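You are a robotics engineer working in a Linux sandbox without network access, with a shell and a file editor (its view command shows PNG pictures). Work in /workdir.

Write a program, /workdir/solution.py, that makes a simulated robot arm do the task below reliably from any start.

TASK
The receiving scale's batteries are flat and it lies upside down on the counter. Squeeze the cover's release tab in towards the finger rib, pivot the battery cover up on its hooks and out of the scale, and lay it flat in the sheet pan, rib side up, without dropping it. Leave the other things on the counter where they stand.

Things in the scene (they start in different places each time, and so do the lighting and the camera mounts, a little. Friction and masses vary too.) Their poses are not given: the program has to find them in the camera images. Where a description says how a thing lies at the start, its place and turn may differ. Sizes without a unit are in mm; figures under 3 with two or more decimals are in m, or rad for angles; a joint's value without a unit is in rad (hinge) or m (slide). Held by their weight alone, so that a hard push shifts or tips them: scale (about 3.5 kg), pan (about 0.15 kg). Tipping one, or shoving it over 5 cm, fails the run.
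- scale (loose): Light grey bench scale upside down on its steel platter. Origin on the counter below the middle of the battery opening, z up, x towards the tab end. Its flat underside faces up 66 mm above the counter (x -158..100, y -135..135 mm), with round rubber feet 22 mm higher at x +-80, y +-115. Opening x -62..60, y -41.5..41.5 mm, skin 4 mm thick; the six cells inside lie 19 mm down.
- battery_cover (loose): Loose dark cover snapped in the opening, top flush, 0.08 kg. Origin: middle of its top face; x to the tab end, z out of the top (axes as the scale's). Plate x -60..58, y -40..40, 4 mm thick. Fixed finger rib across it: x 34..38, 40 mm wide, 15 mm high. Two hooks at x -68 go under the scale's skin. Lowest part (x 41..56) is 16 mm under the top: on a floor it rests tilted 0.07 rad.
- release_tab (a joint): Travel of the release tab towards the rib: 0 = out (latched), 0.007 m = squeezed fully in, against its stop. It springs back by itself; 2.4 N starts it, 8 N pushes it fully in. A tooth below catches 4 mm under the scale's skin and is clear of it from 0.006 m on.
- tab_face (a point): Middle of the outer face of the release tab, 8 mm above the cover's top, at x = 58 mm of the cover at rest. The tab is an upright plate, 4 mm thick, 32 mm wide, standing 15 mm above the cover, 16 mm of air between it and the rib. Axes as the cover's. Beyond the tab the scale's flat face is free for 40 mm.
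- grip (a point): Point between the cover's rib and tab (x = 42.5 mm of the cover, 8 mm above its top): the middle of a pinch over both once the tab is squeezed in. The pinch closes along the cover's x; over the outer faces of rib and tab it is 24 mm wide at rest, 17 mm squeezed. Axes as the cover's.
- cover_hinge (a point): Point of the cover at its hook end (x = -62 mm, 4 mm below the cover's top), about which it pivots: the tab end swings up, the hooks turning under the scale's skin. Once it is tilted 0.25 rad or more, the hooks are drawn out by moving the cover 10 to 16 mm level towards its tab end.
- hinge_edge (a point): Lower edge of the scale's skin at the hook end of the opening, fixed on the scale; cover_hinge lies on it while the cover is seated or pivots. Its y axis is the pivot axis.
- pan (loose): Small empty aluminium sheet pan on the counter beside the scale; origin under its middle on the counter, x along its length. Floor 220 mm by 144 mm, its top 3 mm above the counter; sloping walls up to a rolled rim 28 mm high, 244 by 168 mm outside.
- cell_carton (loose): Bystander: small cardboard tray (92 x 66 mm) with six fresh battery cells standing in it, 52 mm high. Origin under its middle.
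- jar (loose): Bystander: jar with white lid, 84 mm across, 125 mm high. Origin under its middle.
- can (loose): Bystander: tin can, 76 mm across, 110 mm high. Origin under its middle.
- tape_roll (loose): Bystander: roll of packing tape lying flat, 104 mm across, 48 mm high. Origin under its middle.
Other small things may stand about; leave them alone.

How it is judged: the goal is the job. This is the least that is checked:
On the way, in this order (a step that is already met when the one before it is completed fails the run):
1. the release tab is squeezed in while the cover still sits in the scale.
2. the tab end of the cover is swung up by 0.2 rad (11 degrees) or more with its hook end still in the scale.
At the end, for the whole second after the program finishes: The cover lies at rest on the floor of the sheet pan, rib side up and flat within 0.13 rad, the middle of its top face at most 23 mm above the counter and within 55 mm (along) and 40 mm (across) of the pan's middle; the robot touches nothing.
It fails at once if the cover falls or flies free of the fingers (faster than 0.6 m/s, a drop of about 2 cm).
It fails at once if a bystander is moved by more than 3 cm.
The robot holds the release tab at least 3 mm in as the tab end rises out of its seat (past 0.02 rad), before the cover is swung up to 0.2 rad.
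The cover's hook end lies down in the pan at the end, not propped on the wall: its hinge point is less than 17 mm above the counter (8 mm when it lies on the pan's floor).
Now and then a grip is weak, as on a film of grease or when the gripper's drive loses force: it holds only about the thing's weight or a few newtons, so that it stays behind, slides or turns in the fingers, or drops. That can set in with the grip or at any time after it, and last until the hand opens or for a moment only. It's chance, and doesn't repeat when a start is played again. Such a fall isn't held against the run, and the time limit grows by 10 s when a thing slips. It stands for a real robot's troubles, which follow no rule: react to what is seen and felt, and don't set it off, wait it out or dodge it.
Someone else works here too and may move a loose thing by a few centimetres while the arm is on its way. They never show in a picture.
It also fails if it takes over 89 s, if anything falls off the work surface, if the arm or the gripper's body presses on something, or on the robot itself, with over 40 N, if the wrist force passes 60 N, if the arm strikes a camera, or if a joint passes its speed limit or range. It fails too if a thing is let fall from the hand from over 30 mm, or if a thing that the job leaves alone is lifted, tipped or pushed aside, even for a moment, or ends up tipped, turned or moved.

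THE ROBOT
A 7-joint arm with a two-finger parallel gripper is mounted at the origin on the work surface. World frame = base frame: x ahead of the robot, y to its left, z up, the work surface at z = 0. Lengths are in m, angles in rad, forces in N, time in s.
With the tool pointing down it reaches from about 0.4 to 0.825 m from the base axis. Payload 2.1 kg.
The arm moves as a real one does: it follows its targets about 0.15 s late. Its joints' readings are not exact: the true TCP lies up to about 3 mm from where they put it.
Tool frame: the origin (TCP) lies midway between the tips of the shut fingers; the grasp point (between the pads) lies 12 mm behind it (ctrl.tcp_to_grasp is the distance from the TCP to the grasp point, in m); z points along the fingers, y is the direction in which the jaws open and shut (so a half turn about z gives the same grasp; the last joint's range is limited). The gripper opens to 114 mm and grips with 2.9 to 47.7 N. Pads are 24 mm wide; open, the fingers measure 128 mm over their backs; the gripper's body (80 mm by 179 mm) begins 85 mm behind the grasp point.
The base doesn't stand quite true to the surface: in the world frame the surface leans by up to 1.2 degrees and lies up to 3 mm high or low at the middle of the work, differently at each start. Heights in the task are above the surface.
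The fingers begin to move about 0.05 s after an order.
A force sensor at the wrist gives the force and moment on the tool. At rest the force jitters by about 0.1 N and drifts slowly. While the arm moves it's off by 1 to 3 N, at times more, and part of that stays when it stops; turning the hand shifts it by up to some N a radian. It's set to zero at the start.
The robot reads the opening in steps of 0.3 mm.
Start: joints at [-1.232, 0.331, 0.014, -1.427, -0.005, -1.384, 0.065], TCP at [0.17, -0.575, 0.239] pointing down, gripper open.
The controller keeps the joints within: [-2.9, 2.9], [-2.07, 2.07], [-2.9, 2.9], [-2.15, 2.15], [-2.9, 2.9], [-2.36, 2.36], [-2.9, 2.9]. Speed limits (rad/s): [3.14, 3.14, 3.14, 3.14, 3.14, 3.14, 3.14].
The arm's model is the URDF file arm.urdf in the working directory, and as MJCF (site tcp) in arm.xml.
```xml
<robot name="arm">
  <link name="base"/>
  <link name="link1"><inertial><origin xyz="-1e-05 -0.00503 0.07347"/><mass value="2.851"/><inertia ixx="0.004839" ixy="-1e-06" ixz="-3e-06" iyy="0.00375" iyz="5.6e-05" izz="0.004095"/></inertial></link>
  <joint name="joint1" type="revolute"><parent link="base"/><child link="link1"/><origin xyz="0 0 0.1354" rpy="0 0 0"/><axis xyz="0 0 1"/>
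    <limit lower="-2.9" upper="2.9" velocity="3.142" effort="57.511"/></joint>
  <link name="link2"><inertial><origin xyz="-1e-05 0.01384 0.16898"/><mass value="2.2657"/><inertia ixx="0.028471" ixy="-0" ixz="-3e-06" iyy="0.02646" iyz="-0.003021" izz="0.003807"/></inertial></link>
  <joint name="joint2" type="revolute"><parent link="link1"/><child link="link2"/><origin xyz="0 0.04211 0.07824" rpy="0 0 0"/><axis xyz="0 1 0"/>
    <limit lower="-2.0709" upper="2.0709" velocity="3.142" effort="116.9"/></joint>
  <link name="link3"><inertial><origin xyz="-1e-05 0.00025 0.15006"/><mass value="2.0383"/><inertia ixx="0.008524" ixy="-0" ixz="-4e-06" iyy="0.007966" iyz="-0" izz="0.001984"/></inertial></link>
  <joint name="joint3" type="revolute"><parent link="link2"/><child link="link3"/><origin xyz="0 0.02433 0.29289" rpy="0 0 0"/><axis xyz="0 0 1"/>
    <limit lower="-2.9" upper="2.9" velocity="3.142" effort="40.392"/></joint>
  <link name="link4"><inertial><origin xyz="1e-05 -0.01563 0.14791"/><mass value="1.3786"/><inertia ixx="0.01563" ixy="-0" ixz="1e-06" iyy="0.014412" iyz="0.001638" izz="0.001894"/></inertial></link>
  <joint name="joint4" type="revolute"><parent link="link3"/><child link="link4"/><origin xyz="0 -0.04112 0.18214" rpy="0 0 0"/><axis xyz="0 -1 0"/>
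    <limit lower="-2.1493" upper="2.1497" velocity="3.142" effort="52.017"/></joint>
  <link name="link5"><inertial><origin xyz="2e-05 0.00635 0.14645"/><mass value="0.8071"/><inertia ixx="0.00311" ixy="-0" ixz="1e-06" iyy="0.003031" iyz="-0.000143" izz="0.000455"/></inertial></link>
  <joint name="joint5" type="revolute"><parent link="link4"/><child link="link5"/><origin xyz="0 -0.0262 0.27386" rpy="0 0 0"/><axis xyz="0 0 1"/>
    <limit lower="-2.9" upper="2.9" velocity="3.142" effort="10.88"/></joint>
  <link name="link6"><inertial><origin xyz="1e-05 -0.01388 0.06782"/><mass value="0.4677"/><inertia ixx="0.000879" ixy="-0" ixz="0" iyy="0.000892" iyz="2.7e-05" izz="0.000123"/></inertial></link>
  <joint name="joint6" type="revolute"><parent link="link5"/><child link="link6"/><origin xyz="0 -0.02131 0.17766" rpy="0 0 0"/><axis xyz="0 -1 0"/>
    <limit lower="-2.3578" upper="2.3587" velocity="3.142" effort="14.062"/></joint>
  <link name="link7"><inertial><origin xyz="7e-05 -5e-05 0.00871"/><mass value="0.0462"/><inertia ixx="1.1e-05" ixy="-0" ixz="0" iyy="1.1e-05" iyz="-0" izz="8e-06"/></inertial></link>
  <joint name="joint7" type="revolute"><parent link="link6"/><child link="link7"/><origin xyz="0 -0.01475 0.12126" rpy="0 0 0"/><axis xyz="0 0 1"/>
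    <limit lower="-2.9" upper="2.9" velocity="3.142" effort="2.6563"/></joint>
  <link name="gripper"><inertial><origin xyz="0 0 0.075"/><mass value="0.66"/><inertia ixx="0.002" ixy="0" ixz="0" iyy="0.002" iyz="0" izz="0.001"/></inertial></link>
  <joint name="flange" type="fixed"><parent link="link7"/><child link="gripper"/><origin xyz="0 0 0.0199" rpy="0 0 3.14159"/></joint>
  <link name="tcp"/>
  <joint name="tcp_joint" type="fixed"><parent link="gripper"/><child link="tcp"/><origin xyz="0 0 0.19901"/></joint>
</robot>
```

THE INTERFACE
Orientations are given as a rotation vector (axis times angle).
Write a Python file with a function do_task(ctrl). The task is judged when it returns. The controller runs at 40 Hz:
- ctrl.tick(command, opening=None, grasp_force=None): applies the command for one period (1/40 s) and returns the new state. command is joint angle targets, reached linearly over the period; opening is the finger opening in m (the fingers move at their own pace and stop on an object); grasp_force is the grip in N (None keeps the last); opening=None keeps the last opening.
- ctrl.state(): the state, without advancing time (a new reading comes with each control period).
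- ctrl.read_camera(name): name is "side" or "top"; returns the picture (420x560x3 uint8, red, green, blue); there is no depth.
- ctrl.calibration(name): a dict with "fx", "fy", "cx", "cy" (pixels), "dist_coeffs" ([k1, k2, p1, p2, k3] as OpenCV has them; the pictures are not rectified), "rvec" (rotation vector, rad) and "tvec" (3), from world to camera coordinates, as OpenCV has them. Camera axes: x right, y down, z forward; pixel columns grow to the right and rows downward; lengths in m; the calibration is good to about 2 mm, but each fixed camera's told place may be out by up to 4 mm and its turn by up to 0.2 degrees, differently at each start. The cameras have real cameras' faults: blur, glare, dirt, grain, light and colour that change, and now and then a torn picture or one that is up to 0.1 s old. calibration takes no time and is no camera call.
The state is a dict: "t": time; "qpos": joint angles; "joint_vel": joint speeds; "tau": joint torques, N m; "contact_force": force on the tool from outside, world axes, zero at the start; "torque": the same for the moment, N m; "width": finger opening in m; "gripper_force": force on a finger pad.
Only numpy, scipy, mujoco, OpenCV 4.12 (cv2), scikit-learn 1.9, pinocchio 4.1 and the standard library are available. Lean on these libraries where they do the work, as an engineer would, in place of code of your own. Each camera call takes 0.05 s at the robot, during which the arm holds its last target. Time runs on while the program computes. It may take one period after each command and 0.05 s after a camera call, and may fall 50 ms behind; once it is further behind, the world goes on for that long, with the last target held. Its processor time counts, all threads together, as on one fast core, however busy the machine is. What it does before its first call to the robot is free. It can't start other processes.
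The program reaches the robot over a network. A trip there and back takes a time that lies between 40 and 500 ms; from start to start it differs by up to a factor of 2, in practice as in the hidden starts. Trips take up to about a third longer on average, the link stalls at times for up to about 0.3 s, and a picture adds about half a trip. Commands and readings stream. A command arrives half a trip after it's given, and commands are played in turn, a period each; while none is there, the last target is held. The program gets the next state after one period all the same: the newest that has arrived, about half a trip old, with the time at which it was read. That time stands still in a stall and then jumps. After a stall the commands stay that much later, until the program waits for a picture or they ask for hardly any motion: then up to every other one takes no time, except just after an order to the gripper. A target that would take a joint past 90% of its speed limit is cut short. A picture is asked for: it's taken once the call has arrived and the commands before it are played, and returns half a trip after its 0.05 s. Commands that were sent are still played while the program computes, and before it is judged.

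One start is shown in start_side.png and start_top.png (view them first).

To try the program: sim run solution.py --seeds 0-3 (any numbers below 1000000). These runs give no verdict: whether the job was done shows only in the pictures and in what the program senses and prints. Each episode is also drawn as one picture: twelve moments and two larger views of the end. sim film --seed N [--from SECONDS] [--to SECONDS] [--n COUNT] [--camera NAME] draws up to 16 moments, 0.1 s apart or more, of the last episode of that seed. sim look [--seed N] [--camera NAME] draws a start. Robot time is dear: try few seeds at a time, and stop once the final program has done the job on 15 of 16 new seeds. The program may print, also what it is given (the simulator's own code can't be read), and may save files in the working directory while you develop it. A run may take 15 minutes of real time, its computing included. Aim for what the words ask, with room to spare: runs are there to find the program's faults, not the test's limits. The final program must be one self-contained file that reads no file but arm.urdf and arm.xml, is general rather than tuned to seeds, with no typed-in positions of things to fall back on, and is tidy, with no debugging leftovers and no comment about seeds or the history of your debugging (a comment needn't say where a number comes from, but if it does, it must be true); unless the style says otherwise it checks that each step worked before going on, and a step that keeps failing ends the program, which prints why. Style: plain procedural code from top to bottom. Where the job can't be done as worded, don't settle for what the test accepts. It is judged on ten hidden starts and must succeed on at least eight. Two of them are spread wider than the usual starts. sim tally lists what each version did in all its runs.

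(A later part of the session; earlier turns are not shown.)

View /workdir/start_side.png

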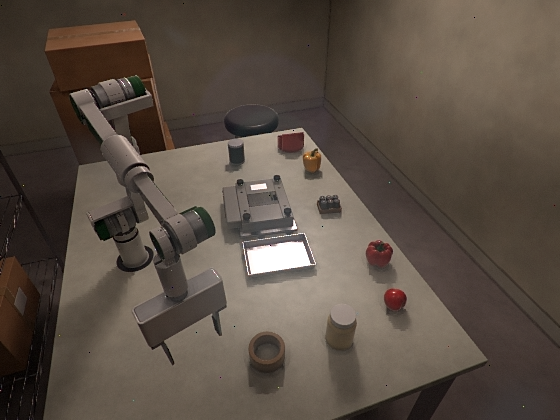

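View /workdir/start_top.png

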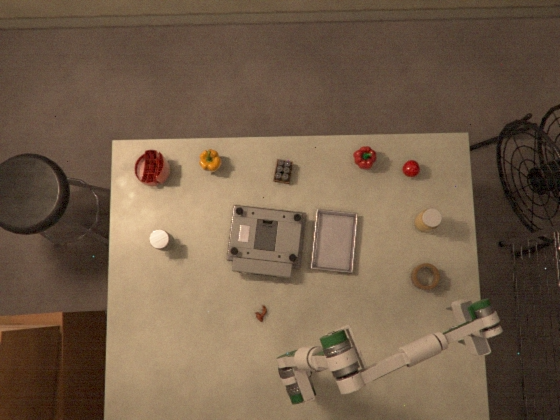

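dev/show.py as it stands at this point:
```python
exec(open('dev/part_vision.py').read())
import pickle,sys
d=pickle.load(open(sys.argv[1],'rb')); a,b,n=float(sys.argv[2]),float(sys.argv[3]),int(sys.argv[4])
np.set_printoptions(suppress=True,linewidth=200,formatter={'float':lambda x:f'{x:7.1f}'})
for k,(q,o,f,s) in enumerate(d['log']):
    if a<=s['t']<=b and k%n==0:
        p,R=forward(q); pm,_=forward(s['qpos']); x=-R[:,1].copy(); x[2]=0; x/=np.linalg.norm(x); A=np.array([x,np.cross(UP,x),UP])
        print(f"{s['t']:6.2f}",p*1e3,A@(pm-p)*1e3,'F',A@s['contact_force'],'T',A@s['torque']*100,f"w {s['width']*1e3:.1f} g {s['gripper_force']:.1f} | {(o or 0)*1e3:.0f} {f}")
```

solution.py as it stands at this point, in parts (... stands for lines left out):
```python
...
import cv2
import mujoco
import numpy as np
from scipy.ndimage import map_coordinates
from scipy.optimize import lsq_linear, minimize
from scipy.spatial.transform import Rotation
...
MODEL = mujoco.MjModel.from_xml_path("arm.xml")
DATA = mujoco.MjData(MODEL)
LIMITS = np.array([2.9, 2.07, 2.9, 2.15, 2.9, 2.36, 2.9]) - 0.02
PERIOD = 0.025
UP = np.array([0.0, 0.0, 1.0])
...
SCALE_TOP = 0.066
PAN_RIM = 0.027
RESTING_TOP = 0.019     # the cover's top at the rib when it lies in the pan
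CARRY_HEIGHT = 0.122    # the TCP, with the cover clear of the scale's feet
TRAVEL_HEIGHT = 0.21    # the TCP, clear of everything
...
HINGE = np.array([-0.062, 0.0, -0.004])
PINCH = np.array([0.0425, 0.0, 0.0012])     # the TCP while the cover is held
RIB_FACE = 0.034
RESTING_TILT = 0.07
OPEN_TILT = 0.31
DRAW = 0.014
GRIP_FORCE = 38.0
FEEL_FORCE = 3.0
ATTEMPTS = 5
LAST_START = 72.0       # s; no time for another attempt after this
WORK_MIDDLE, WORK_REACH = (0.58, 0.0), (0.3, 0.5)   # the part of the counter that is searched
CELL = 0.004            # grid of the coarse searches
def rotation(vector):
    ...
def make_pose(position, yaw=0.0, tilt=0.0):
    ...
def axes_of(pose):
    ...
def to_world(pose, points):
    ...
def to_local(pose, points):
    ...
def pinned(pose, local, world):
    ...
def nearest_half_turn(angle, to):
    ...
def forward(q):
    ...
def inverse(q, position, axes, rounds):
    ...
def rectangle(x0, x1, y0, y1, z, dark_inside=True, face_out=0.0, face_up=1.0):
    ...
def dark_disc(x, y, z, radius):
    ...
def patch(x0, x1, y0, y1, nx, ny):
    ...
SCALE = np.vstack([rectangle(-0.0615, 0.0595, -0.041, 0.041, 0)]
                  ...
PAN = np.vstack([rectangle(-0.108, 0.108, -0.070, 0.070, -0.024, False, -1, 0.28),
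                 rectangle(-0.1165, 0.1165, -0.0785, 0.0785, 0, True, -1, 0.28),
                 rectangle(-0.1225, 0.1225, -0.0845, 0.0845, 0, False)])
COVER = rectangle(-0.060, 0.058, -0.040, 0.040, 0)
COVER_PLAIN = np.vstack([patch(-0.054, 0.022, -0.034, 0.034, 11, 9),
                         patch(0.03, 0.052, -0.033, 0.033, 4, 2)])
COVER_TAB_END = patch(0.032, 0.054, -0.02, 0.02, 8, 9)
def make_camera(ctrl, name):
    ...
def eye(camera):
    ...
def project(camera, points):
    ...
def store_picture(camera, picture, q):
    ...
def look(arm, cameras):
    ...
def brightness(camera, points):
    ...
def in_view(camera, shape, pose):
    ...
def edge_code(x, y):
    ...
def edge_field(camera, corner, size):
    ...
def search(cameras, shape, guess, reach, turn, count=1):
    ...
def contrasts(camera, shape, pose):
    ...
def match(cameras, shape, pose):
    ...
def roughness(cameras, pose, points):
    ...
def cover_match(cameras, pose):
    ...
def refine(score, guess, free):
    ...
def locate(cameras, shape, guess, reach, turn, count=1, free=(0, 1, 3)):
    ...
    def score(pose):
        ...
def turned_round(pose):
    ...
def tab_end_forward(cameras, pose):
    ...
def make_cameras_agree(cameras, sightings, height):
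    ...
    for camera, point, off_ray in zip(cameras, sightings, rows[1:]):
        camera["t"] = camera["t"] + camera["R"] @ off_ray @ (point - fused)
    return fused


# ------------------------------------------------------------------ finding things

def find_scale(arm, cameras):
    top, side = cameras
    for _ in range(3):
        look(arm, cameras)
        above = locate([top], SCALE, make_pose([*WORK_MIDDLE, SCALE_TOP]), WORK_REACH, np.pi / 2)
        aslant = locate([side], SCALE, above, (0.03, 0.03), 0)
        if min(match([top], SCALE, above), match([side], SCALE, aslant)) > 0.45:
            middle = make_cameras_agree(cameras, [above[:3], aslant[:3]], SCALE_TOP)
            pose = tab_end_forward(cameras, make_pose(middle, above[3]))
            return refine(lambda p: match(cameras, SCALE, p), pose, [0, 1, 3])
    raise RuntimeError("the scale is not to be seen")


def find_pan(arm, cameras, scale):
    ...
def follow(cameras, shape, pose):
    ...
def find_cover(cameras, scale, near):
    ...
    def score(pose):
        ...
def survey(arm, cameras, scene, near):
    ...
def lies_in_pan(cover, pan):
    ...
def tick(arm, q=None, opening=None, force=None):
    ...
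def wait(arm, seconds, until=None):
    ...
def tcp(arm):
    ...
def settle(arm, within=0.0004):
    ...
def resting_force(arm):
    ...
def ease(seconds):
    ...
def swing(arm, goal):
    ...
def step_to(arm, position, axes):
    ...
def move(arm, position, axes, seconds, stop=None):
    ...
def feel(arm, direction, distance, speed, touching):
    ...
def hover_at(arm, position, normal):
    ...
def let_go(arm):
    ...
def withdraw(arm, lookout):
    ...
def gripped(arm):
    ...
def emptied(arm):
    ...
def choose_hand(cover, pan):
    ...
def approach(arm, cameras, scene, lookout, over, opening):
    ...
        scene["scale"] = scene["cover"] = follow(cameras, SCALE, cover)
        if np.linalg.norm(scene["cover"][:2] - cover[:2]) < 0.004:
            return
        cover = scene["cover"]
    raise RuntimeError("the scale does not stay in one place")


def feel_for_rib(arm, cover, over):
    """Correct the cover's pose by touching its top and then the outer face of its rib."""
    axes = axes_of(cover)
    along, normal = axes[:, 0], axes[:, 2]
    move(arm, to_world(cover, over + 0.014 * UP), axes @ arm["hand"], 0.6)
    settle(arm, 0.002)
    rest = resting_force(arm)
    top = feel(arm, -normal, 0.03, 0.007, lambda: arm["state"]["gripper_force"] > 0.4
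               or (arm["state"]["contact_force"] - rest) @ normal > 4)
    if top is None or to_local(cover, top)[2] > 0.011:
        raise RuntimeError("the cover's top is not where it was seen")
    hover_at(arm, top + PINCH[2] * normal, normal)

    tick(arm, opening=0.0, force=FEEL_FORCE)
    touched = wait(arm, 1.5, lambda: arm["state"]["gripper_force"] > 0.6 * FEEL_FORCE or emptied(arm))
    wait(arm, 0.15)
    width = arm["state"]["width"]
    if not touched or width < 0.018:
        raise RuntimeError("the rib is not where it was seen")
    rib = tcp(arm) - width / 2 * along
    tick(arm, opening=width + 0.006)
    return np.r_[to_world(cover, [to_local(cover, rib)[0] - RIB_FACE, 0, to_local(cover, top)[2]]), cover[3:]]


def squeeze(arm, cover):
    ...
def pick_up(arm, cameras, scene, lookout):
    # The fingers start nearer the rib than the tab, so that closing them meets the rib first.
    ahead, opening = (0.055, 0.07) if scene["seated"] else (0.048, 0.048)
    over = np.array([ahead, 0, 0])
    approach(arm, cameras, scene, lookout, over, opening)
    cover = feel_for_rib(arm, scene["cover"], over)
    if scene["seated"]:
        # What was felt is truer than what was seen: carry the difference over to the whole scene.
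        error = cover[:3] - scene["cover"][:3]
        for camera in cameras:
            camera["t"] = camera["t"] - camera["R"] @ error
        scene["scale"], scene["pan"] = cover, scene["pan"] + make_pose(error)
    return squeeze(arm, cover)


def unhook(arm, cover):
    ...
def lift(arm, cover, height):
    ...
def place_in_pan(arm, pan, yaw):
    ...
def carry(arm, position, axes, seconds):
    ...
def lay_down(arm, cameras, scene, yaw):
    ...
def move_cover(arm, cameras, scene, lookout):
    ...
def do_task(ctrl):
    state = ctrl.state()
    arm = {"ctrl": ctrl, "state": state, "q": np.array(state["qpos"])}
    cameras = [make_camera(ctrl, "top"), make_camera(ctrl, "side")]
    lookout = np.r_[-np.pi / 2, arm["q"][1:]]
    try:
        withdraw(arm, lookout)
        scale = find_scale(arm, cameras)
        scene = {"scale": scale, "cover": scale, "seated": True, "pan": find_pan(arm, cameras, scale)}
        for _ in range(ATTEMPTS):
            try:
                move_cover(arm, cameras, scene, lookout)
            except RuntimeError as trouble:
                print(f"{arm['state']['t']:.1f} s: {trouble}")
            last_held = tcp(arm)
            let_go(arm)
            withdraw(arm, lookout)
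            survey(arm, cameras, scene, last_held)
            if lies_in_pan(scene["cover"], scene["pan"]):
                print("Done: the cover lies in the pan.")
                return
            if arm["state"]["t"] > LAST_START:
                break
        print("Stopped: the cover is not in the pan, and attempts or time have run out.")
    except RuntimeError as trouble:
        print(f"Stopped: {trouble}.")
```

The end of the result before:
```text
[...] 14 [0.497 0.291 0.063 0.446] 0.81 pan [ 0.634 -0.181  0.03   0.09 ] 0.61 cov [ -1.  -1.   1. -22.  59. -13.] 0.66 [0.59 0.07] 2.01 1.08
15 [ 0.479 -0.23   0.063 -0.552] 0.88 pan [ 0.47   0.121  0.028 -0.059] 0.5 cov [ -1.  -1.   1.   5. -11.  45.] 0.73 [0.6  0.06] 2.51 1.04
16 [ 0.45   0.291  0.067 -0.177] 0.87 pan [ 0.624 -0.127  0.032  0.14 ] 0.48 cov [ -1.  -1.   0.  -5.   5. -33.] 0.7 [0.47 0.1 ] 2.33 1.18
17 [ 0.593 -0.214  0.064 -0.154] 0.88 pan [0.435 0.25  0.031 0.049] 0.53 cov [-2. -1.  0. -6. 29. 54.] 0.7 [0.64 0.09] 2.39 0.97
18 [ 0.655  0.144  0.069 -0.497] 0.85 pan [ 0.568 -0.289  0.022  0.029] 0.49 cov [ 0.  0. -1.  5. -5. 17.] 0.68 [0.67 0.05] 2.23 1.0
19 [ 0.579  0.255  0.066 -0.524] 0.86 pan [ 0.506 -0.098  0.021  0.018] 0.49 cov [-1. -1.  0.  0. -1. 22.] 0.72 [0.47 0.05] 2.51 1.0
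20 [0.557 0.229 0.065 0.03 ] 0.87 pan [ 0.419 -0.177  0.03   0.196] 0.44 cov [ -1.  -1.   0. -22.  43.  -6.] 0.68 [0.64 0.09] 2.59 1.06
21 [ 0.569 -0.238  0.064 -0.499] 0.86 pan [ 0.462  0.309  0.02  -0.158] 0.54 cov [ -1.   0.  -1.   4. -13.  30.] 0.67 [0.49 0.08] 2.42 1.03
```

```bash
cd /workdir; cat > dev/run.sh <<'E'
#!/bin/bash
# usage: run.sh extra.py seed...
x=$1; shift
cat solution.py dev/logw.py $x > dev/cur.py
for s in "$@"; do sim run dev/cur.py --seeds $s | grep -v '^1 run'; cp data/last.pkl data/r$s.pkl; done
E
chmod +x dev/run.sh; cat > dev/trace.py <<'E'

np.set_printoptions(suppress=True,linewidth=200,precision=3)
def _trace(name,show):
    f=globals()[name]
    def g(*a,**k):
        r=f(*a,**k); print(' ',name,round(a[0]['state']['t'],1),show(a,r)); return r
    globals()[name]=g
_trace('find_scale',lambda a,r:r[:4]); _trace('find_pan',lambda a,r:r[:4])
_trace('feel_for_rib',lambda a,r:('corr mm',(to_local(a[1],r[:3])*1e3).round(1)))
_trace('squeeze',lambda a,r:((to_local(a[1],r[:3])*1e3).round(1),a[0]['state']['width']))
_trace('unhook',lambda a,r:''); _trace('lay_down',lambda a,r:(a[2]['pan'][:4],round(tcp(a[0])[2]-a[2]['pan'][2]+PAN_RIM,4)))
_trace('survey',lambda a,r:(a[2]['seated'],'cover',a[2]['cover'],'in pan',to_local(a[2]['pan'],a[2]['cover'][:3])+[0,0,PAN_RIM],round(cover_match(a[1],a[2]['cover']),2)))
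E
sed -i 's#^exec(open(.*#exec(open("solution.py").read())#' dev/show.py; time dev/run.sh dev/trace.py 0 1 3 4
```

```text
seed 0: ran (35.28 s, 2.3 s of it while the program computed)
  peaks (forces smoothed over 0.04 s; joint_speed as a share of its limit): {'wrist_N': 8.43, 'joint_speed': 0.45}
  printed:
      find_scale 0.9 [ 0.544 -0.29   0.065 -0.582]
      find_pan 0.9 [0.573 0.221 0.032 0.089]
      feel_for_rib 11.9 ('corr mm', array([ 4.2, -0. ,  1.5]))
      squeeze 14.0 (array([-1.5,  0. , -0.4]), 0.016499999999999997)
      unhook 17.7 
      lay_down 28.1 (array([0.577, 0.219, 0.033, 0.089]), np.float64(0.0211))
      survey 32.5 (np.False_, 'cover', array([ 0.581,  0.212,  0.025,  0.085,  0.11 , -0.016]), 'in pan', array([ 0.004, -0.007,  0.019]), np.float32(0.37))
    Done: the cover lies in the pan.
seed 0 drawn, picture: /workdir/pics/film_24_0.png
seed 1: ran (35.73 s, 1.98 s of it while the program computed)
  peaks (forces smoothed over 0.04 s; joint_speed as a share of its limit): {'wrist_N': 12.19, 'joint_speed': 0.46}
  printed:
      find_scale 0.9 [0.569 0.252 0.063 0.535]
      find_pan 0.9 [ 0.412 -0.171  0.023 -0.04 ]
      feel_for_rib 12.8 ('corr mm', array([ 0.9, -0. ,  3.9]))
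      squeeze 15.4 (array([-0.3,  0. , -0.3]), 0.016499999999999997)
      unhook 19.2 
      lay_down 29.1 (array([ 0.413, -0.17 ,  0.027, -0.04 ]), np.float64(0.0241))
      survey 33.0 (np.False_, 'cover', array([ 0.409, -0.17 ,  0.016, -0.025,  0.112, -0.003]), 'in pan', array([-0.004,  0.   ,  0.016]), np.float32(0.43))
    Done: the cover lies in the pan.
seed 1 drawn, picture: /workdir/pics/film_25_1.png
seed 3: ran (36.57 s, 2.63 s of it while the program computed)
  peaks (forces smoothed over 0.04 s; joint_speed as a share of its limit): {'wrist_N': 7.87, 'joint_speed': 0.47}; upsets: ['pan was moved 25 mm at 4.6 s']
  printed:
      find_scale 0.9 [0.409 0.244 0.064 0.102]
      find_pan 0.9 [ 0.538 -0.2    0.025 -0.139]
      feel_for_rib 12.9 ('corr mm', array([ 3.8, -0. ,  0.5]))
      squeeze 14.5 (array([-0.9, -0.3,  0. ]), 0.016499999999999997)
      unhook 18.3 
      lay_down 29.9 (array([ 0.528, -0.178,  0.026, -0.139]), np.float64(0.0212))
      survey 33.9 (np.False_, 'cover', array([ 0.532, -0.177,  0.017, -0.136,  0.109,  0.007]), 'in pan', array([0.003, 0.001, 0.018]), np.float32(0.58))
    Done: the cover lies in the pan.
seed 3 drawn, picture: /workdir/pics/film_26_3.png
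seed 4: ran (33.75 s, 2.36 s of it while the program computed)
  peaks (forces smoothed over 0.04 s; joint_speed as a share of its limit): {'wrist_N': 6.36, 'joint_speed': 0.45}
  printed:
      find_scale 0.8 [ 0.56  -0.292  0.067 -0.502]
      find_pan 0.8 [ 0.595  0.138  0.026 -0.135]
      feel_for_rib 11.3 ('corr mm', array([ 7.4, -0. ,  3.9]))
      squeeze 13.7 (array([-0.5,  0. , -0.4]), 0.016499999999999997)
      unhook 17.5 
      lay_down 27.2 (array([ 0.602,  0.135,  0.03 , -0.135]), np.float64(0.0208))
      survey 31.2 (np.False_, 'cover', array([ 0.605,  0.132,  0.02 , -0.113,  0.059,  0.003]), 'in pan', array([ 0.004, -0.002,  0.017]), np.float32(0.4))
    Done: the cover lies in the pan.
seed 4 drawn, picture: /workdir/pics/film_27_4.png

real	4m22.661s
user	0m0.165s
sys	0m0.044s
```

View /workdir/pics/film_24_0.png

```bash
cd /workdir; python dev/show.py data/r1.pkl 9.5 21 6; python dev/show.py data/r1.pkl 27 31 6
```

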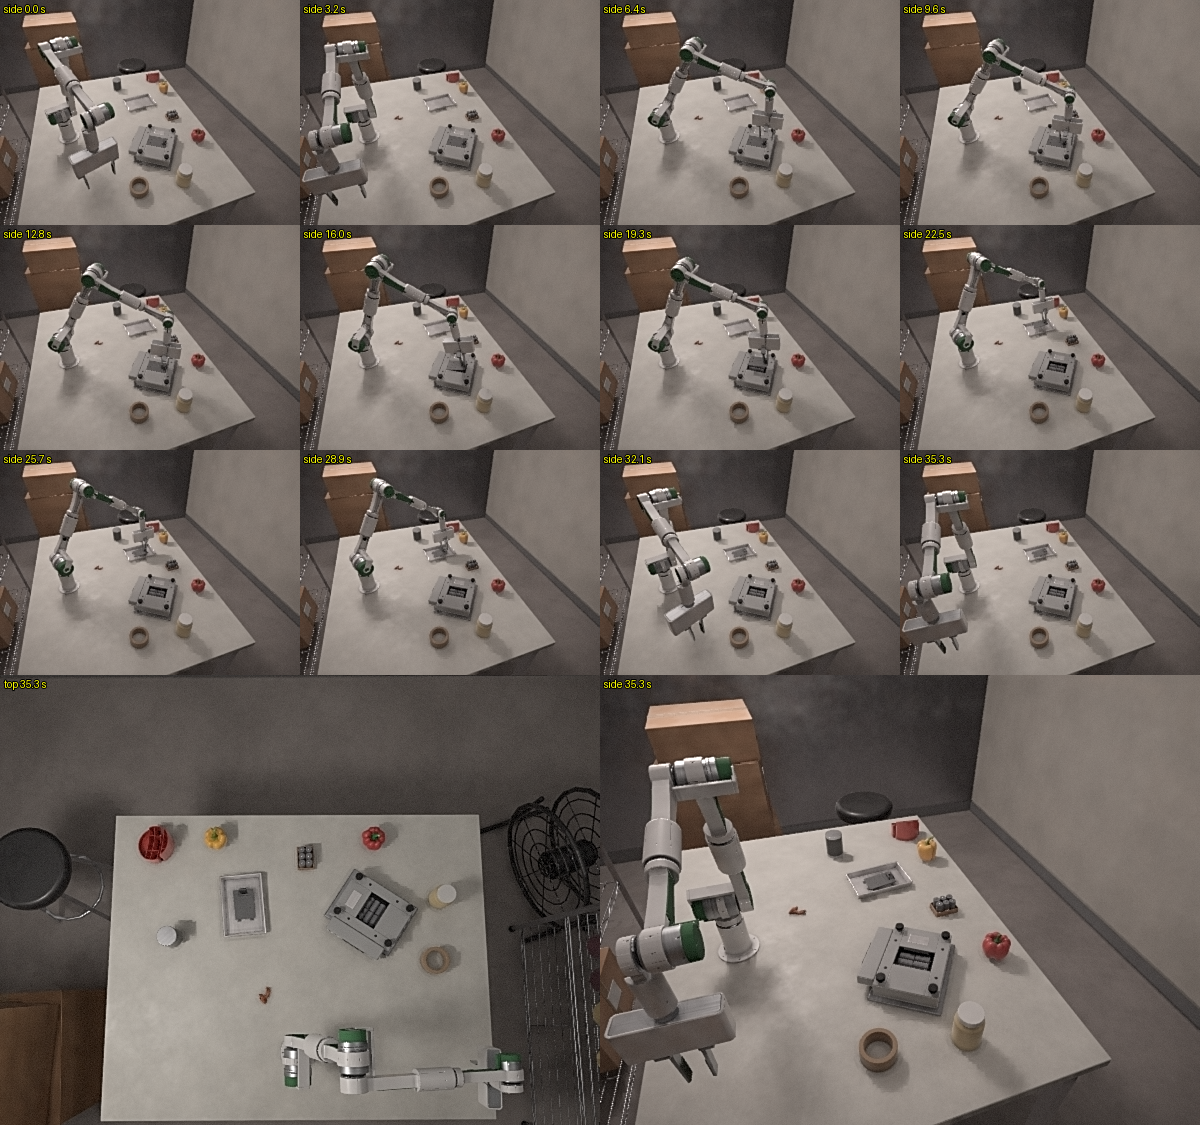

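```text
  9.61 [  616.6   280.3    67.1] [   -0.0    -0.1     2.7] F [    0.1     0.5     0.2] T [    1.2     0.1    -0.6] w 69.9 g 0.0 | 70 38.0
  9.76 [  616.6   280.3    66.0] [   -0.0    -0.1     2.7] F [    0.1     0.2     0.5] T [    0.6    -0.5     0.5] w 69.9 g 0.0 | 70 38.0
  9.91 [  616.6   280.3    65.0] [   -0.0    -0.1     2.7] F [   -0.0     0.3     0.1] T [    1.5    -0.3     0.4] w 69.9 g 0.0 | 70 38.0
 10.06 [  616.6   280.3    63.9] [   -0.0    -0.1     2.7] F [    0.3     0.3     0.2] T [    1.1    -0.5    -0.9] w 69.9 g 0.0 | 70 38.0
 10.21 [  616.6   280.3    66.4] [   -0.0    -0.1    -0.1] F [   -0.5     0.6     3.6] T [    8.5    27.0    -1.1] w 69.9 g 1.7 | 70 38.0
 10.36 [  616.6   280.2    73.8] [    0.0    -0.0    -7.5] F [   -1.5     0.9     7.0] T [   15.0    62.2    -1.8] w 69.9 g 3.5 | 70 38.0
 10.51 [  616.6   280.2    74.6] [    0.3    -0.1    -8.3] F [   -0.9     0.6     7.8] T [   12.8    59.8    -1.8] w 69.9 g 3.8 | 70 38.0
 10.66 [  616.6   280.2    74.6] [    0.3    -0.1    -8.2] F [    0.4     0.4     1.8] T [    3.4     0.1    -0.5] w 69.9 g 0.8 | 70 38.0
 10.81 [  616.6   280.2    74.6] [   -3.5     0.0    -5.8] F [   -0.5     0.9    -0.4] T [    1.1     2.6     0.7] w 69.9 g 0.0 | 70 38.0
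 10.96 [  616.6   280.2    73.5] [   -1.2    -0.1    -1.5] F [    0.5     0.5     0.7] T [    2.0    -1.4     0.7] w 69.9 g 0.0 | 70 38.0
 11.11 [  616.6   280.2    69.8] [   -0.8    -0.1     3.7] F [    0.3     0.4     0.2] T [    1.3    -0.6     0.3] w 69.9 g 0.0 | 70 38.0
 11.26 [  616.6   280.2    67.6] [   -0.7    -0.0     6.4] F [    0.4     0.3     0.1] T [    1.9    -0.6     0.6] w 69.9 g 0.0 | 70 38.0
 11.41 [  616.6   280.2    67.6] [    0.9    -0.1     6.4] F [    0.6     0.1    -0.9] T [    1.0    -0.9     0.7] w 69.9 g 0.0 | 70 38.0
 11.56 [  616.6   280.2    67.6] [    2.4    -0.1     5.5] F [    0.1    -0.0     0.2] T [    2.1    -0.5     0.1] w 69.9 g 0.0 | 70 38.0
 11.71 [  616.6   280.2    67.6] [    1.2    -0.1     2.6] F [   -0.1    -0.2    -0.3] T [    2.1     0.3    -0.3] w 69.9 g 0.0 | 70 38.0
 11.86 [  616.6   280.2    67.6] [    0.5    -0.0     1.1] F [   -0.1     0.3     0.2] T [    1.5     0.4    -0.5] w 69.9 g 0.0 | 70 38.0
 12.01 [  616.6   280.2    67.6] [    0.2    -0.0     0.4] F [    0.2    -0.4     0.0] T [    2.1     0.3     1.4] w 69.9 g 0.0 | 70 38.0
 12.16 [  616.6   280.2    67.6] [    0.1     0.0     0.1] F [    0.3     0.1     0.1] T [    0.6    -0.2     0.2] w 69.9 g 0.0 | 0 3.0
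 12.31 [  616.6   280.2    67.6] [    0.0     0.0     0.0] F [    0.2     0.2    -0.0] T [    1.2     0.3     0.1] w 69.9 g 0.0 | 0 3.0
 12.46 [  616.6   280.2    67.6] [    0.0     0.0     0.0] F [   -0.1     0.1     0.1] T [    1.9    -0.4     0.4] w 58.5 g 0.0 | 0 3.0
 12.61 [  616.6   280.2    67.6] [   -0.7    -0.0    -0.0] F [   -1.5     0.0     0.4] T [   -1.9    43.0    -6.2] w 38.7 g 1.0 | 0 3.0
 12.76 [  616.6   280.2    67.6] [   -4.0    -0.1    -0.5] F [   -6.9     0.9     6.7] T [    5.5   152.1    -4.0] w 32.1 g 3.2 | 0 3.0
 12.91 [  615.6   279.6    67.6] [   -2.6    -0.1    -0.5] F [   -5.7     0.4     6.0] T [    4.8   143.0    -3.3] w 32.4 g 3.1 | 39 3.0
 13.06 [  611.6   277.3    67.6] [    2.2    -0.1    -0.5] F [   -5.6     0.6     5.7] T [    6.3   131.0    -3.8] w 33.0 g 3.0 | 39 3.0
 13.21 [  607.7   275.0    67.6] [    9.3    -0.1    -0.6] F [   -1.3     0.2     2.4] T [   -0.5    35.5    -1.4] w 38.4 g 0.8 | 39 3.0
 13.36 [  606.6   274.4    67.6] [   10.8    -0.1    -1.3] F [    0.7     0.1     3.7] T [    2.3     1.6    -0.3] w 39.0 g 1.8 | 39 3.0
 13.51 [  606.6   274.4    67.6] [    6.4     0.4    -1.1] F [    2.6     0.2     0.9] T [   -1.6   -24.3     0.6] w 39.0 g 0.1 | 39 3.0
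 13.66 [  606.6   274.4    67.6] [    1.2     0.8    -1.2] F [    0.8    -0.0     1.0] T [    2.4    -1.2     0.2] w 39.0 g 0.5 | 39 3.0
 13.81 [  606.6   274.4    67.6] [   -0.6     0.9    -1.1] F [    0.4    -0.3    -0.5] T [    1.5    -0.5     0.2] w 39.0 g 0.0 | 39 3.0
 13.96 [  606.6   274.4    67.6] [   -1.7     0.7    -0.7] F [    0.3     0.8     0.1] T [    1.5    -1.5    -0.2] w 39.0 g 0.0 | 39 3.0
 14.11 [  606.6   274.4    67.6] [   -1.2     0.5    -0.5] F [    0.1     0.2     0.2] T [    1.6    -0.2     0.7] w 39.0 g 0.0 | 39 3.0
 14.26 [  606.6   274.4    67.6] [   -0.8     0.4    -0.4] F [   -0.0     0.0     0.2] T [    2.7    -1.0     0.1] w 39.0 g 0.0 | 39 3.0
 14.41 [  606.6   274.4    67.6] [   -0.6     0.3    -0.3] F [    0.1     0.5    -0.2] T [    1.8    -0.6     0.6] w 39.0 g 0.0 | 39 3.0
 14.56 [  606.6   274.4    67.6] [   -0.5     0.3    -0.3] F [    0.2     0.5    -0.1] T [    0.9    -0.2     0.0] w 39.0 g 0.0 | 39 3.0
 14.71 [  606.6   274.4    67.6] [   -0.4     0.3    -0.3] F [    0.2     0.4    -0.1] T [    1.9    -0.3     0.6] w 39.0 g 0.0 | 0 38.0
 14.86 [  606.6   274.4    67.6] [   -0.4     0.0    -0.3] F [    0.3     0.3    -0.0] T [    2.2     0.4    -0.2] w 39.0 g 0.0 | 0 38.0
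 15.01 [  606.6   274.4    67.6] [   -0.4     0.0    -0.3] F [    0.1     0.2    -0.1] T [    1.6    -0.6     0.4] w 30.6 g 0.0 | 0 38.0
 15.16 [  606.6   274.4    67.6] [   -0.3     0.0    -0.3] F [    0.1     0.3    -0.2] T [    1.0    -1.0     0.7] w 16.5 g 37.9 | 0 38.0
 15.31 [  606.6   274.4    67.6] [   -0.3     0.0    -0.3] F [    0.3     0.3    -0.2] T [    2.5    -1.7    -0.2] w 16.5 g 38.0 | 0 38.0
 15.46 [  606.6   274.4    67.6] [   -0.3     0.0    -0.3] F [    0.1     0.2    -0.1] T [    1.8    -1.2     0.8] w 16.5 g 38.0 | 0 38.0
 15.61 [  606.4   274.3    67.3] [    0.0    -0.0    -0.0] F [    0.3     0.3    -0.1] T [    1.4    -1.1     0.3] w 16.5 g 38.0 | 0 38.0
 15.76 [  606.3   274.3    68.0] [    0.0    -0.0    -0.8] F [    0.1     0.3    -0.3] T [    0.9    -0.9     0.2] w 16.5 g 38.0 | 0 38.0
 15.91 [  606.3   274.2    69.5] [    0.1    -0.0    -2.2] F [    0.1     0.5    -0.5] T [    0.5     3.1    -0.2] w 16.5 g 37.9 | 0 38.0
 16.06 [  606.1   274.1    71.5] [    0.4    -0.0    -3.6] F [   -2.1    -0.1    -1.7] T [    4.6    37.6    -0.6] w 16.5 g 37.9 | 0 38.0
 16.21 [  605.9   274.0    74.1] [    0.6    -0.3    -5.3] F [   -2.0     0.4    -1.6] T [    3.8    35.5    -0.8] w 16.5 g 37.9 | 0 38.0
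 16.36 [  605.6   273.8    77.0] [    1.0    -0.3    -6.4] F [   -1.4     0.5    -1.4] T [    2.6    30.9     0.3] w 16.5 g 38.0 | 0 38.0
 16.51 [  605.1   273.5    80.1] [    2.3    -0.0    -6.8] F [   -0.7     0.2    -1.6] T [    2.4     1.2    -0.6] w 16.5 g 38.0 | 0 38.0
 16.66 [  604.6   273.2    83.4] [    2.1     0.1    -7.5] F [   -0.2     0.2    -1.0] T [    2.1     3.2     0.3] w 16.5 g 38.0 | 0 38.0
 16.81 [  604.0   272.9    86.6] [    1.9    -0.0    -8.0] F [    0.2     0.7    -1.1] T [    2.5     5.2     0.2] w 16.5 g 38.0 | 0 38.0
 16.96 [  603.3   272.5    89.6] [    2.0    -0.0    -8.0] F [    0.3    -0.2    -0.1] T [    2.8     6.5     0.1] w 16.5 g 38.0 | 0 38.0
 17.11 [  602.6   272.0    92.5] [    2.0    -0.0    -7.7] F [    0.0     0.4    -1.0] T [    3.1    10.4     0.1] w 16.5 g 38.0 | 0 38.0
 17.26 [  602.0   271.7    94.9] [    2.0    -0.0    -7.0] F [   -0.7    -0.1    -1.6] T [    2.1    12.0     0.4] w 16.5 g 38.0 | 0 38.0
 17.41 [  601.4   271.3    96.8] [    1.9    -0.0    -6.0] F [   -0.4    -0.0    -1.6] T [    2.5    13.6     0.9] w 16.5 g 38.0 | 0 38.0
 17.56 [  601.0   271.1    98.2] [    1.5    -0.0    -4.7] F [    0.3     0.5    -1.5] T [    2.5    16.8    -0.3] w 16.5 g 38.0 | 0 38.0
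 17.71 [  600.7   270.9    98.9] [    1.1    -0.0    -3.2] F [    0.7     0.6    -1.5] T [    2.5    17.5     0.3] w 16.5 g 38.0 | 0 38.0
 17.86 [  600.7   270.9    98.9] [    0.5    -0.0    -1.5] F [    0.9     0.1    -0.6] T [    2.6    18.4    -0.6] w 16.5 g 38.0 | 0 38.0
 18.01 [  600.7   270.9    98.9] [    0.1    -0.0    -0.4] F [   -0.1     0.4    -1.1] T [    2.7    19.9    -0.2] w 16.5 g 38.0 | 0 38.0
 18.16 [  601.6   271.5    98.9] [   -1.0    -0.0    -0.1] F [   -0.1     0.1    -1.1] T [    2.5    20.2     0.3] w 16.5 g 38.0 | 0 38.0
 18.31 [  603.9   272.8    98.9] [   -3.6    -0.0    -0.1] F [   -0.0     0.0    -1.0] T [    2.3    20.3     0.6] w 16.5 g 38.0 | 0 38.0
 18.46 [  606.8   274.5    98.9] [   -7.0    -0.0    -0.1] F [   -0.3     0.1    -0.7] T [    3.2    20.4     0.2] w 16.5 g 38.0 | 0 38.0
 18.61 [  609.7   276.2    98.9] [  -10.0    -0.0     0.2] F [   -0.1     0.5    -1.0] T [    1.8    23.6     0.3] w 16.5 g 38.0 | 0 38.0
 18.76 [  611.9   277.5    98.9] [   -8.9    -0.3     0.7] F [   -0.1     0.1    -0.5] T [    2.7    20.2     0.3] w 16.5 g 38.0 | 0 38.0
 18.91 [  612.8   278.1    98.9] [   -6.1    -0.6     0.4] F [   -0.1    -0.3    -1.1] T [    1.7    20.6    -0.0] w 16.5 g 38.0 | 0 38.0
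 19.06 [  612.8   278.1    98.9] [   -2.9    -1.0     0.1] F [   -0.3     0.2    -1.3] T [    3.7    20.2     0.6] w 16.5 g 38.0 | 0 38.0
 19.21 [  612.8   278.1    99.3] [   -0.9    -1.2    -0.4] F [   -0.2     0.1    -1.0] T [    2.5    19.6     0.2] w 16.5 g 38.0 | 0 38.0
 19.36 [  612.8   278.1   104.1] [   -0.3    -1.0    -5.2] F [   -0.1     0.2    -1.1] T [    2.7    19.8    -0.0] w 16.5 g 38.0 | 0 38.0
 19.51 [  612.8   278.1   111.4] [   -0.2    -0.7   -12.5] F [    0.1     0.0    -0.9] T [    1.7    20.0    -0.3] w 16.5 g 38.0 | 0 38.0
 19.66 [  612.8   278.1   117.4] [   -0.5    -0.4   -17.8] F [   -0.8     0.2    -0.8] T [    2.4    20.5     0.3] w 16.5 g 38.0 | 0 38.0
 19.81 [  612.8   278.1   118.9] [   -0.6    -0.4   -14.2] F [    0.3    -1.2    -1.1] T [    2.8    20.4     0.3] w 16.5 g 38.0 | 0 38.0
 19.96 [  612.8   278.1   119.4] [   -0.1    -0.4    -6.5] F [    0.1     0.5    -0.6] T [    2.2    19.2    -0.0] w 16.5 g 38.0 | 0 38.0
 20.11 [  612.8   278.1   120.1] [    0.0    -0.3    -2.4] F [   -0.2     0.6    -1.1] T [    3.5    18.9    -0.1] w 16.5 g 38.0 | 0 38.0
 20.26 [  612.8   278.1   120.9] [    0.2    -0.2     0.3] F [    0.6     0.4    -0.7] T [    2.6    16.3    -0.6] w 16.5 g 38.0 | 0 38.0
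 20.41 [  612.8   278.1   121.7] [    0.4    -0.0     0.6] F [   -0.1     0.5    -1.5] T [    3.3    17.2     0.5] w 16.5 g 38.0 | 0 38.0
 20.56 [  612.8   278.1   122.3] [    0.7     0.0     0.8] F [   -0.3    -0.1    -1.1] T [    1.7    12.6    -0.3] w 16.5 g 38.0 | 0 38.0
 20.71 [  612.5   277.2   122.4] [    1.6     0.7     1.5] F [    0.4    -0.1    -0.8] T [    1.8     8.4    -0.6] w 16.5 g 38.0 | 0 38.0
 20.86 [  608.5   265.5   122.4] [   11.1     9.0     2.1] F [   -0.3    -0.3    -1.2] T [    2.7     4.2    -0.0] w 16.5 g 38.0 | 0 38.0
 27.02 [  460.1  -172.3    21.9] [   -0.0    -0.1     2.7] F [   -0.2     0.2    -0.8] T [    1.1     3.4     0.0] w 16.5 g 38.0 | 0 38.0
 27.17 [  460.1  -172.3    20.8] [    0.0    -0.1     2.8] F [   -0.1     0.1    -0.2] T [    1.0     7.0     0.0] w 16.5 g 37.9 | 0 38.0
 27.32 [  460.1  -172.3    21.0] [    0.2    -0.2     2.2] F [   -0.9     0.3     4.0] T [    1.9    24.8    -1.6] w 16.5 g 38.0 | 0 38.0
 27.47 [  460.2  -172.3    28.3] [    0.7    -0.4    -5.3] F [   -2.2     0.7     9.0] T [    3.1    42.9    -0.8] w 16.5 g 38.0 | 0 38.0
 27.62 [  460.2  -172.4    31.2] [    1.0    -0.5    -8.3] F [   -2.3     1.0    12.0] T [    6.6    53.5    -2.1] w 16.5 g 38.1 | 0 38.0
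 27.77 [  460.2  -172.4    31.2] [    0.8    -0.4    -7.9] F [    0.0    -0.2     0.2] T [   -5.0     2.0    -0.5] w 16.5 g 37.9 | 0 38.0
 27.92 [  460.2  -172.4    31.2] [   -3.1     1.2    -5.0] F [   -0.6    -0.2    -1.0] T [   -0.3     2.3    -0.1] w 16.5 g 38.0 | 0 38.0
 28.07 [  460.2  -172.4    29.6] [   -1.8     0.8    -0.6] F [   -0.0    -0.0    -0.9] T [    1.5     3.0    -0.4] w 16.5 g 38.0 | 0 38.0
 28.22 [  460.2  -172.4    25.8] [   -0.8     0.5     4.5] F [   -0.2     0.6    -1.0] T [    2.4     3.0     0.4] w 16.5 g 38.0 | 0 38.0
 28.37 [  460.2  -172.4    24.2] [   -0.5     0.4     6.4] F [   -0.3    -0.1    -1.2] T [    2.0     6.6     0.6] w 16.5 g 38.0 | 0 38.0
 28.52 [  460.2  -172.4    24.2] [    1.6    -0.4     6.0] F [    0.3    -0.3    -0.2] T [    1.8     2.7     0.3] w 16.5 g 38.0 | 0 38.0
 28.67 [  460.2  -172.4    24.2] [    2.4    -0.9     3.3] F [   -0.3    -0.2    -1.2] T [    2.0     3.2     0.1] w 16.5 g 38.0 | 0 38.0
 28.82 [  460.2  -172.4    24.2] [    1.1    -0.7     1.3] F [   -0.1     0.3    -1.0] T [    3.1     3.8    -0.1] w 16.5 g 38.0 | 0 38.0
 28.97 [  460.2  -172.4    24.2] [    0.5    -0.4     0.5] F [   -0.2    -0.1    -1.2] T [    2.0     3.6    -0.0] w 16.5 g 38.0 | 0 38.0
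 29.12 [  460.2  -172.4    24.2] [    0.2    -0.2     0.2] F [   -0.0     0.3    -1.1] T [    1.7     2.4    -0.2] w 16.5 g 38.0 | 16 38.0
 29.27 [  460.2  -172.4    24.2] [    0.1    -0.1     0.1] F [   -0.2     0.0    -1.0] T [    3.2     3.0     0.2] w 16.5 g 38.0 | 24 38.0
 29.42 [  460.2  -172.4    24.2] [    0.0    -0.1     0.0] F [   -0.2     0.4    -1.0] T [    1.0     3.0    -0.2] w 16.5 g 38.0 | 31 38.0
 29.57 [  460.2  -172.4    24.2] [    0.1    -0.1     0.0] F [    0.1     0.1    -0.6] T [    0.5     4.7     0.0] w 22.2 g 3.7 | 39 38.0
 29.72 [  460.2  -172.4    24.2] [    0.0    -0.2     0.1] F [   -0.1     0.3     0.2] T [    0.8     6.2    -0.6] w 29.4 g 0.0 | 40 38.0
 29.87 [  460.2  -172.4    24.2] [    0.0    -0.1     0.1] F [   -0.3     0.3     0.3] T [    1.2     6.5    -0.3] w 36.9 g 0.0 | 40 38.0
 30.02 [  459.9  -172.4    28.9] [    0.4    -0.1    -4.6] F [   -0.3     0.1    -0.3] T [    0.8     5.7    -1.2] w 39.9 g 0.0 | 40 38.0
 30.17 [  459.0  -172.3    41.4] [    1.3    -0.1   -17.1] F [   -0.2     0.1    -0.1] T [   -0.3     5.8    -0.2] w 39.9 g 0.0 | 40 38.0
 30.32 [  458.2  -172.3    52.3] [    1.1     0.2   -28.0] F [    0.2     0.3    -0.4] T [    0.8     4.7    -0.4] w 39.9 g 0.0 | 40 38.0
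 30.47 [  458.8  -172.2    57.7] [   -2.4     0.9   -26.5] F [    0.4    -0.4    -0.6] T [    0.3     6.2    -0.4] w 39.9 g 0.0 | 40 38.0
 30.62 [  462.5  -172.0    82.5] [   -4.9     0.1   -37.8] F [   -0.0    -0.5     1.6] T [    0.0     5.6    -0.6] w 39.9 g 0.0 | 40 38.0
 30.77 [  465.2  -172.2   122.4] [   -7.3     0.2   -69.4] F [   -1.9     0.1    -0.7] T [    1.4     5.7    -0.4] w 39.9 g 0.0 | 40 38.0
 30.92 [  463.8  -172.6   165.9] [   -4.0     1.1   -98.5] F [    1.1    -0.8    -1.2] T [    1.0     6.2    -0.3] w 39.9 g 0.0 | 40 38.0
```

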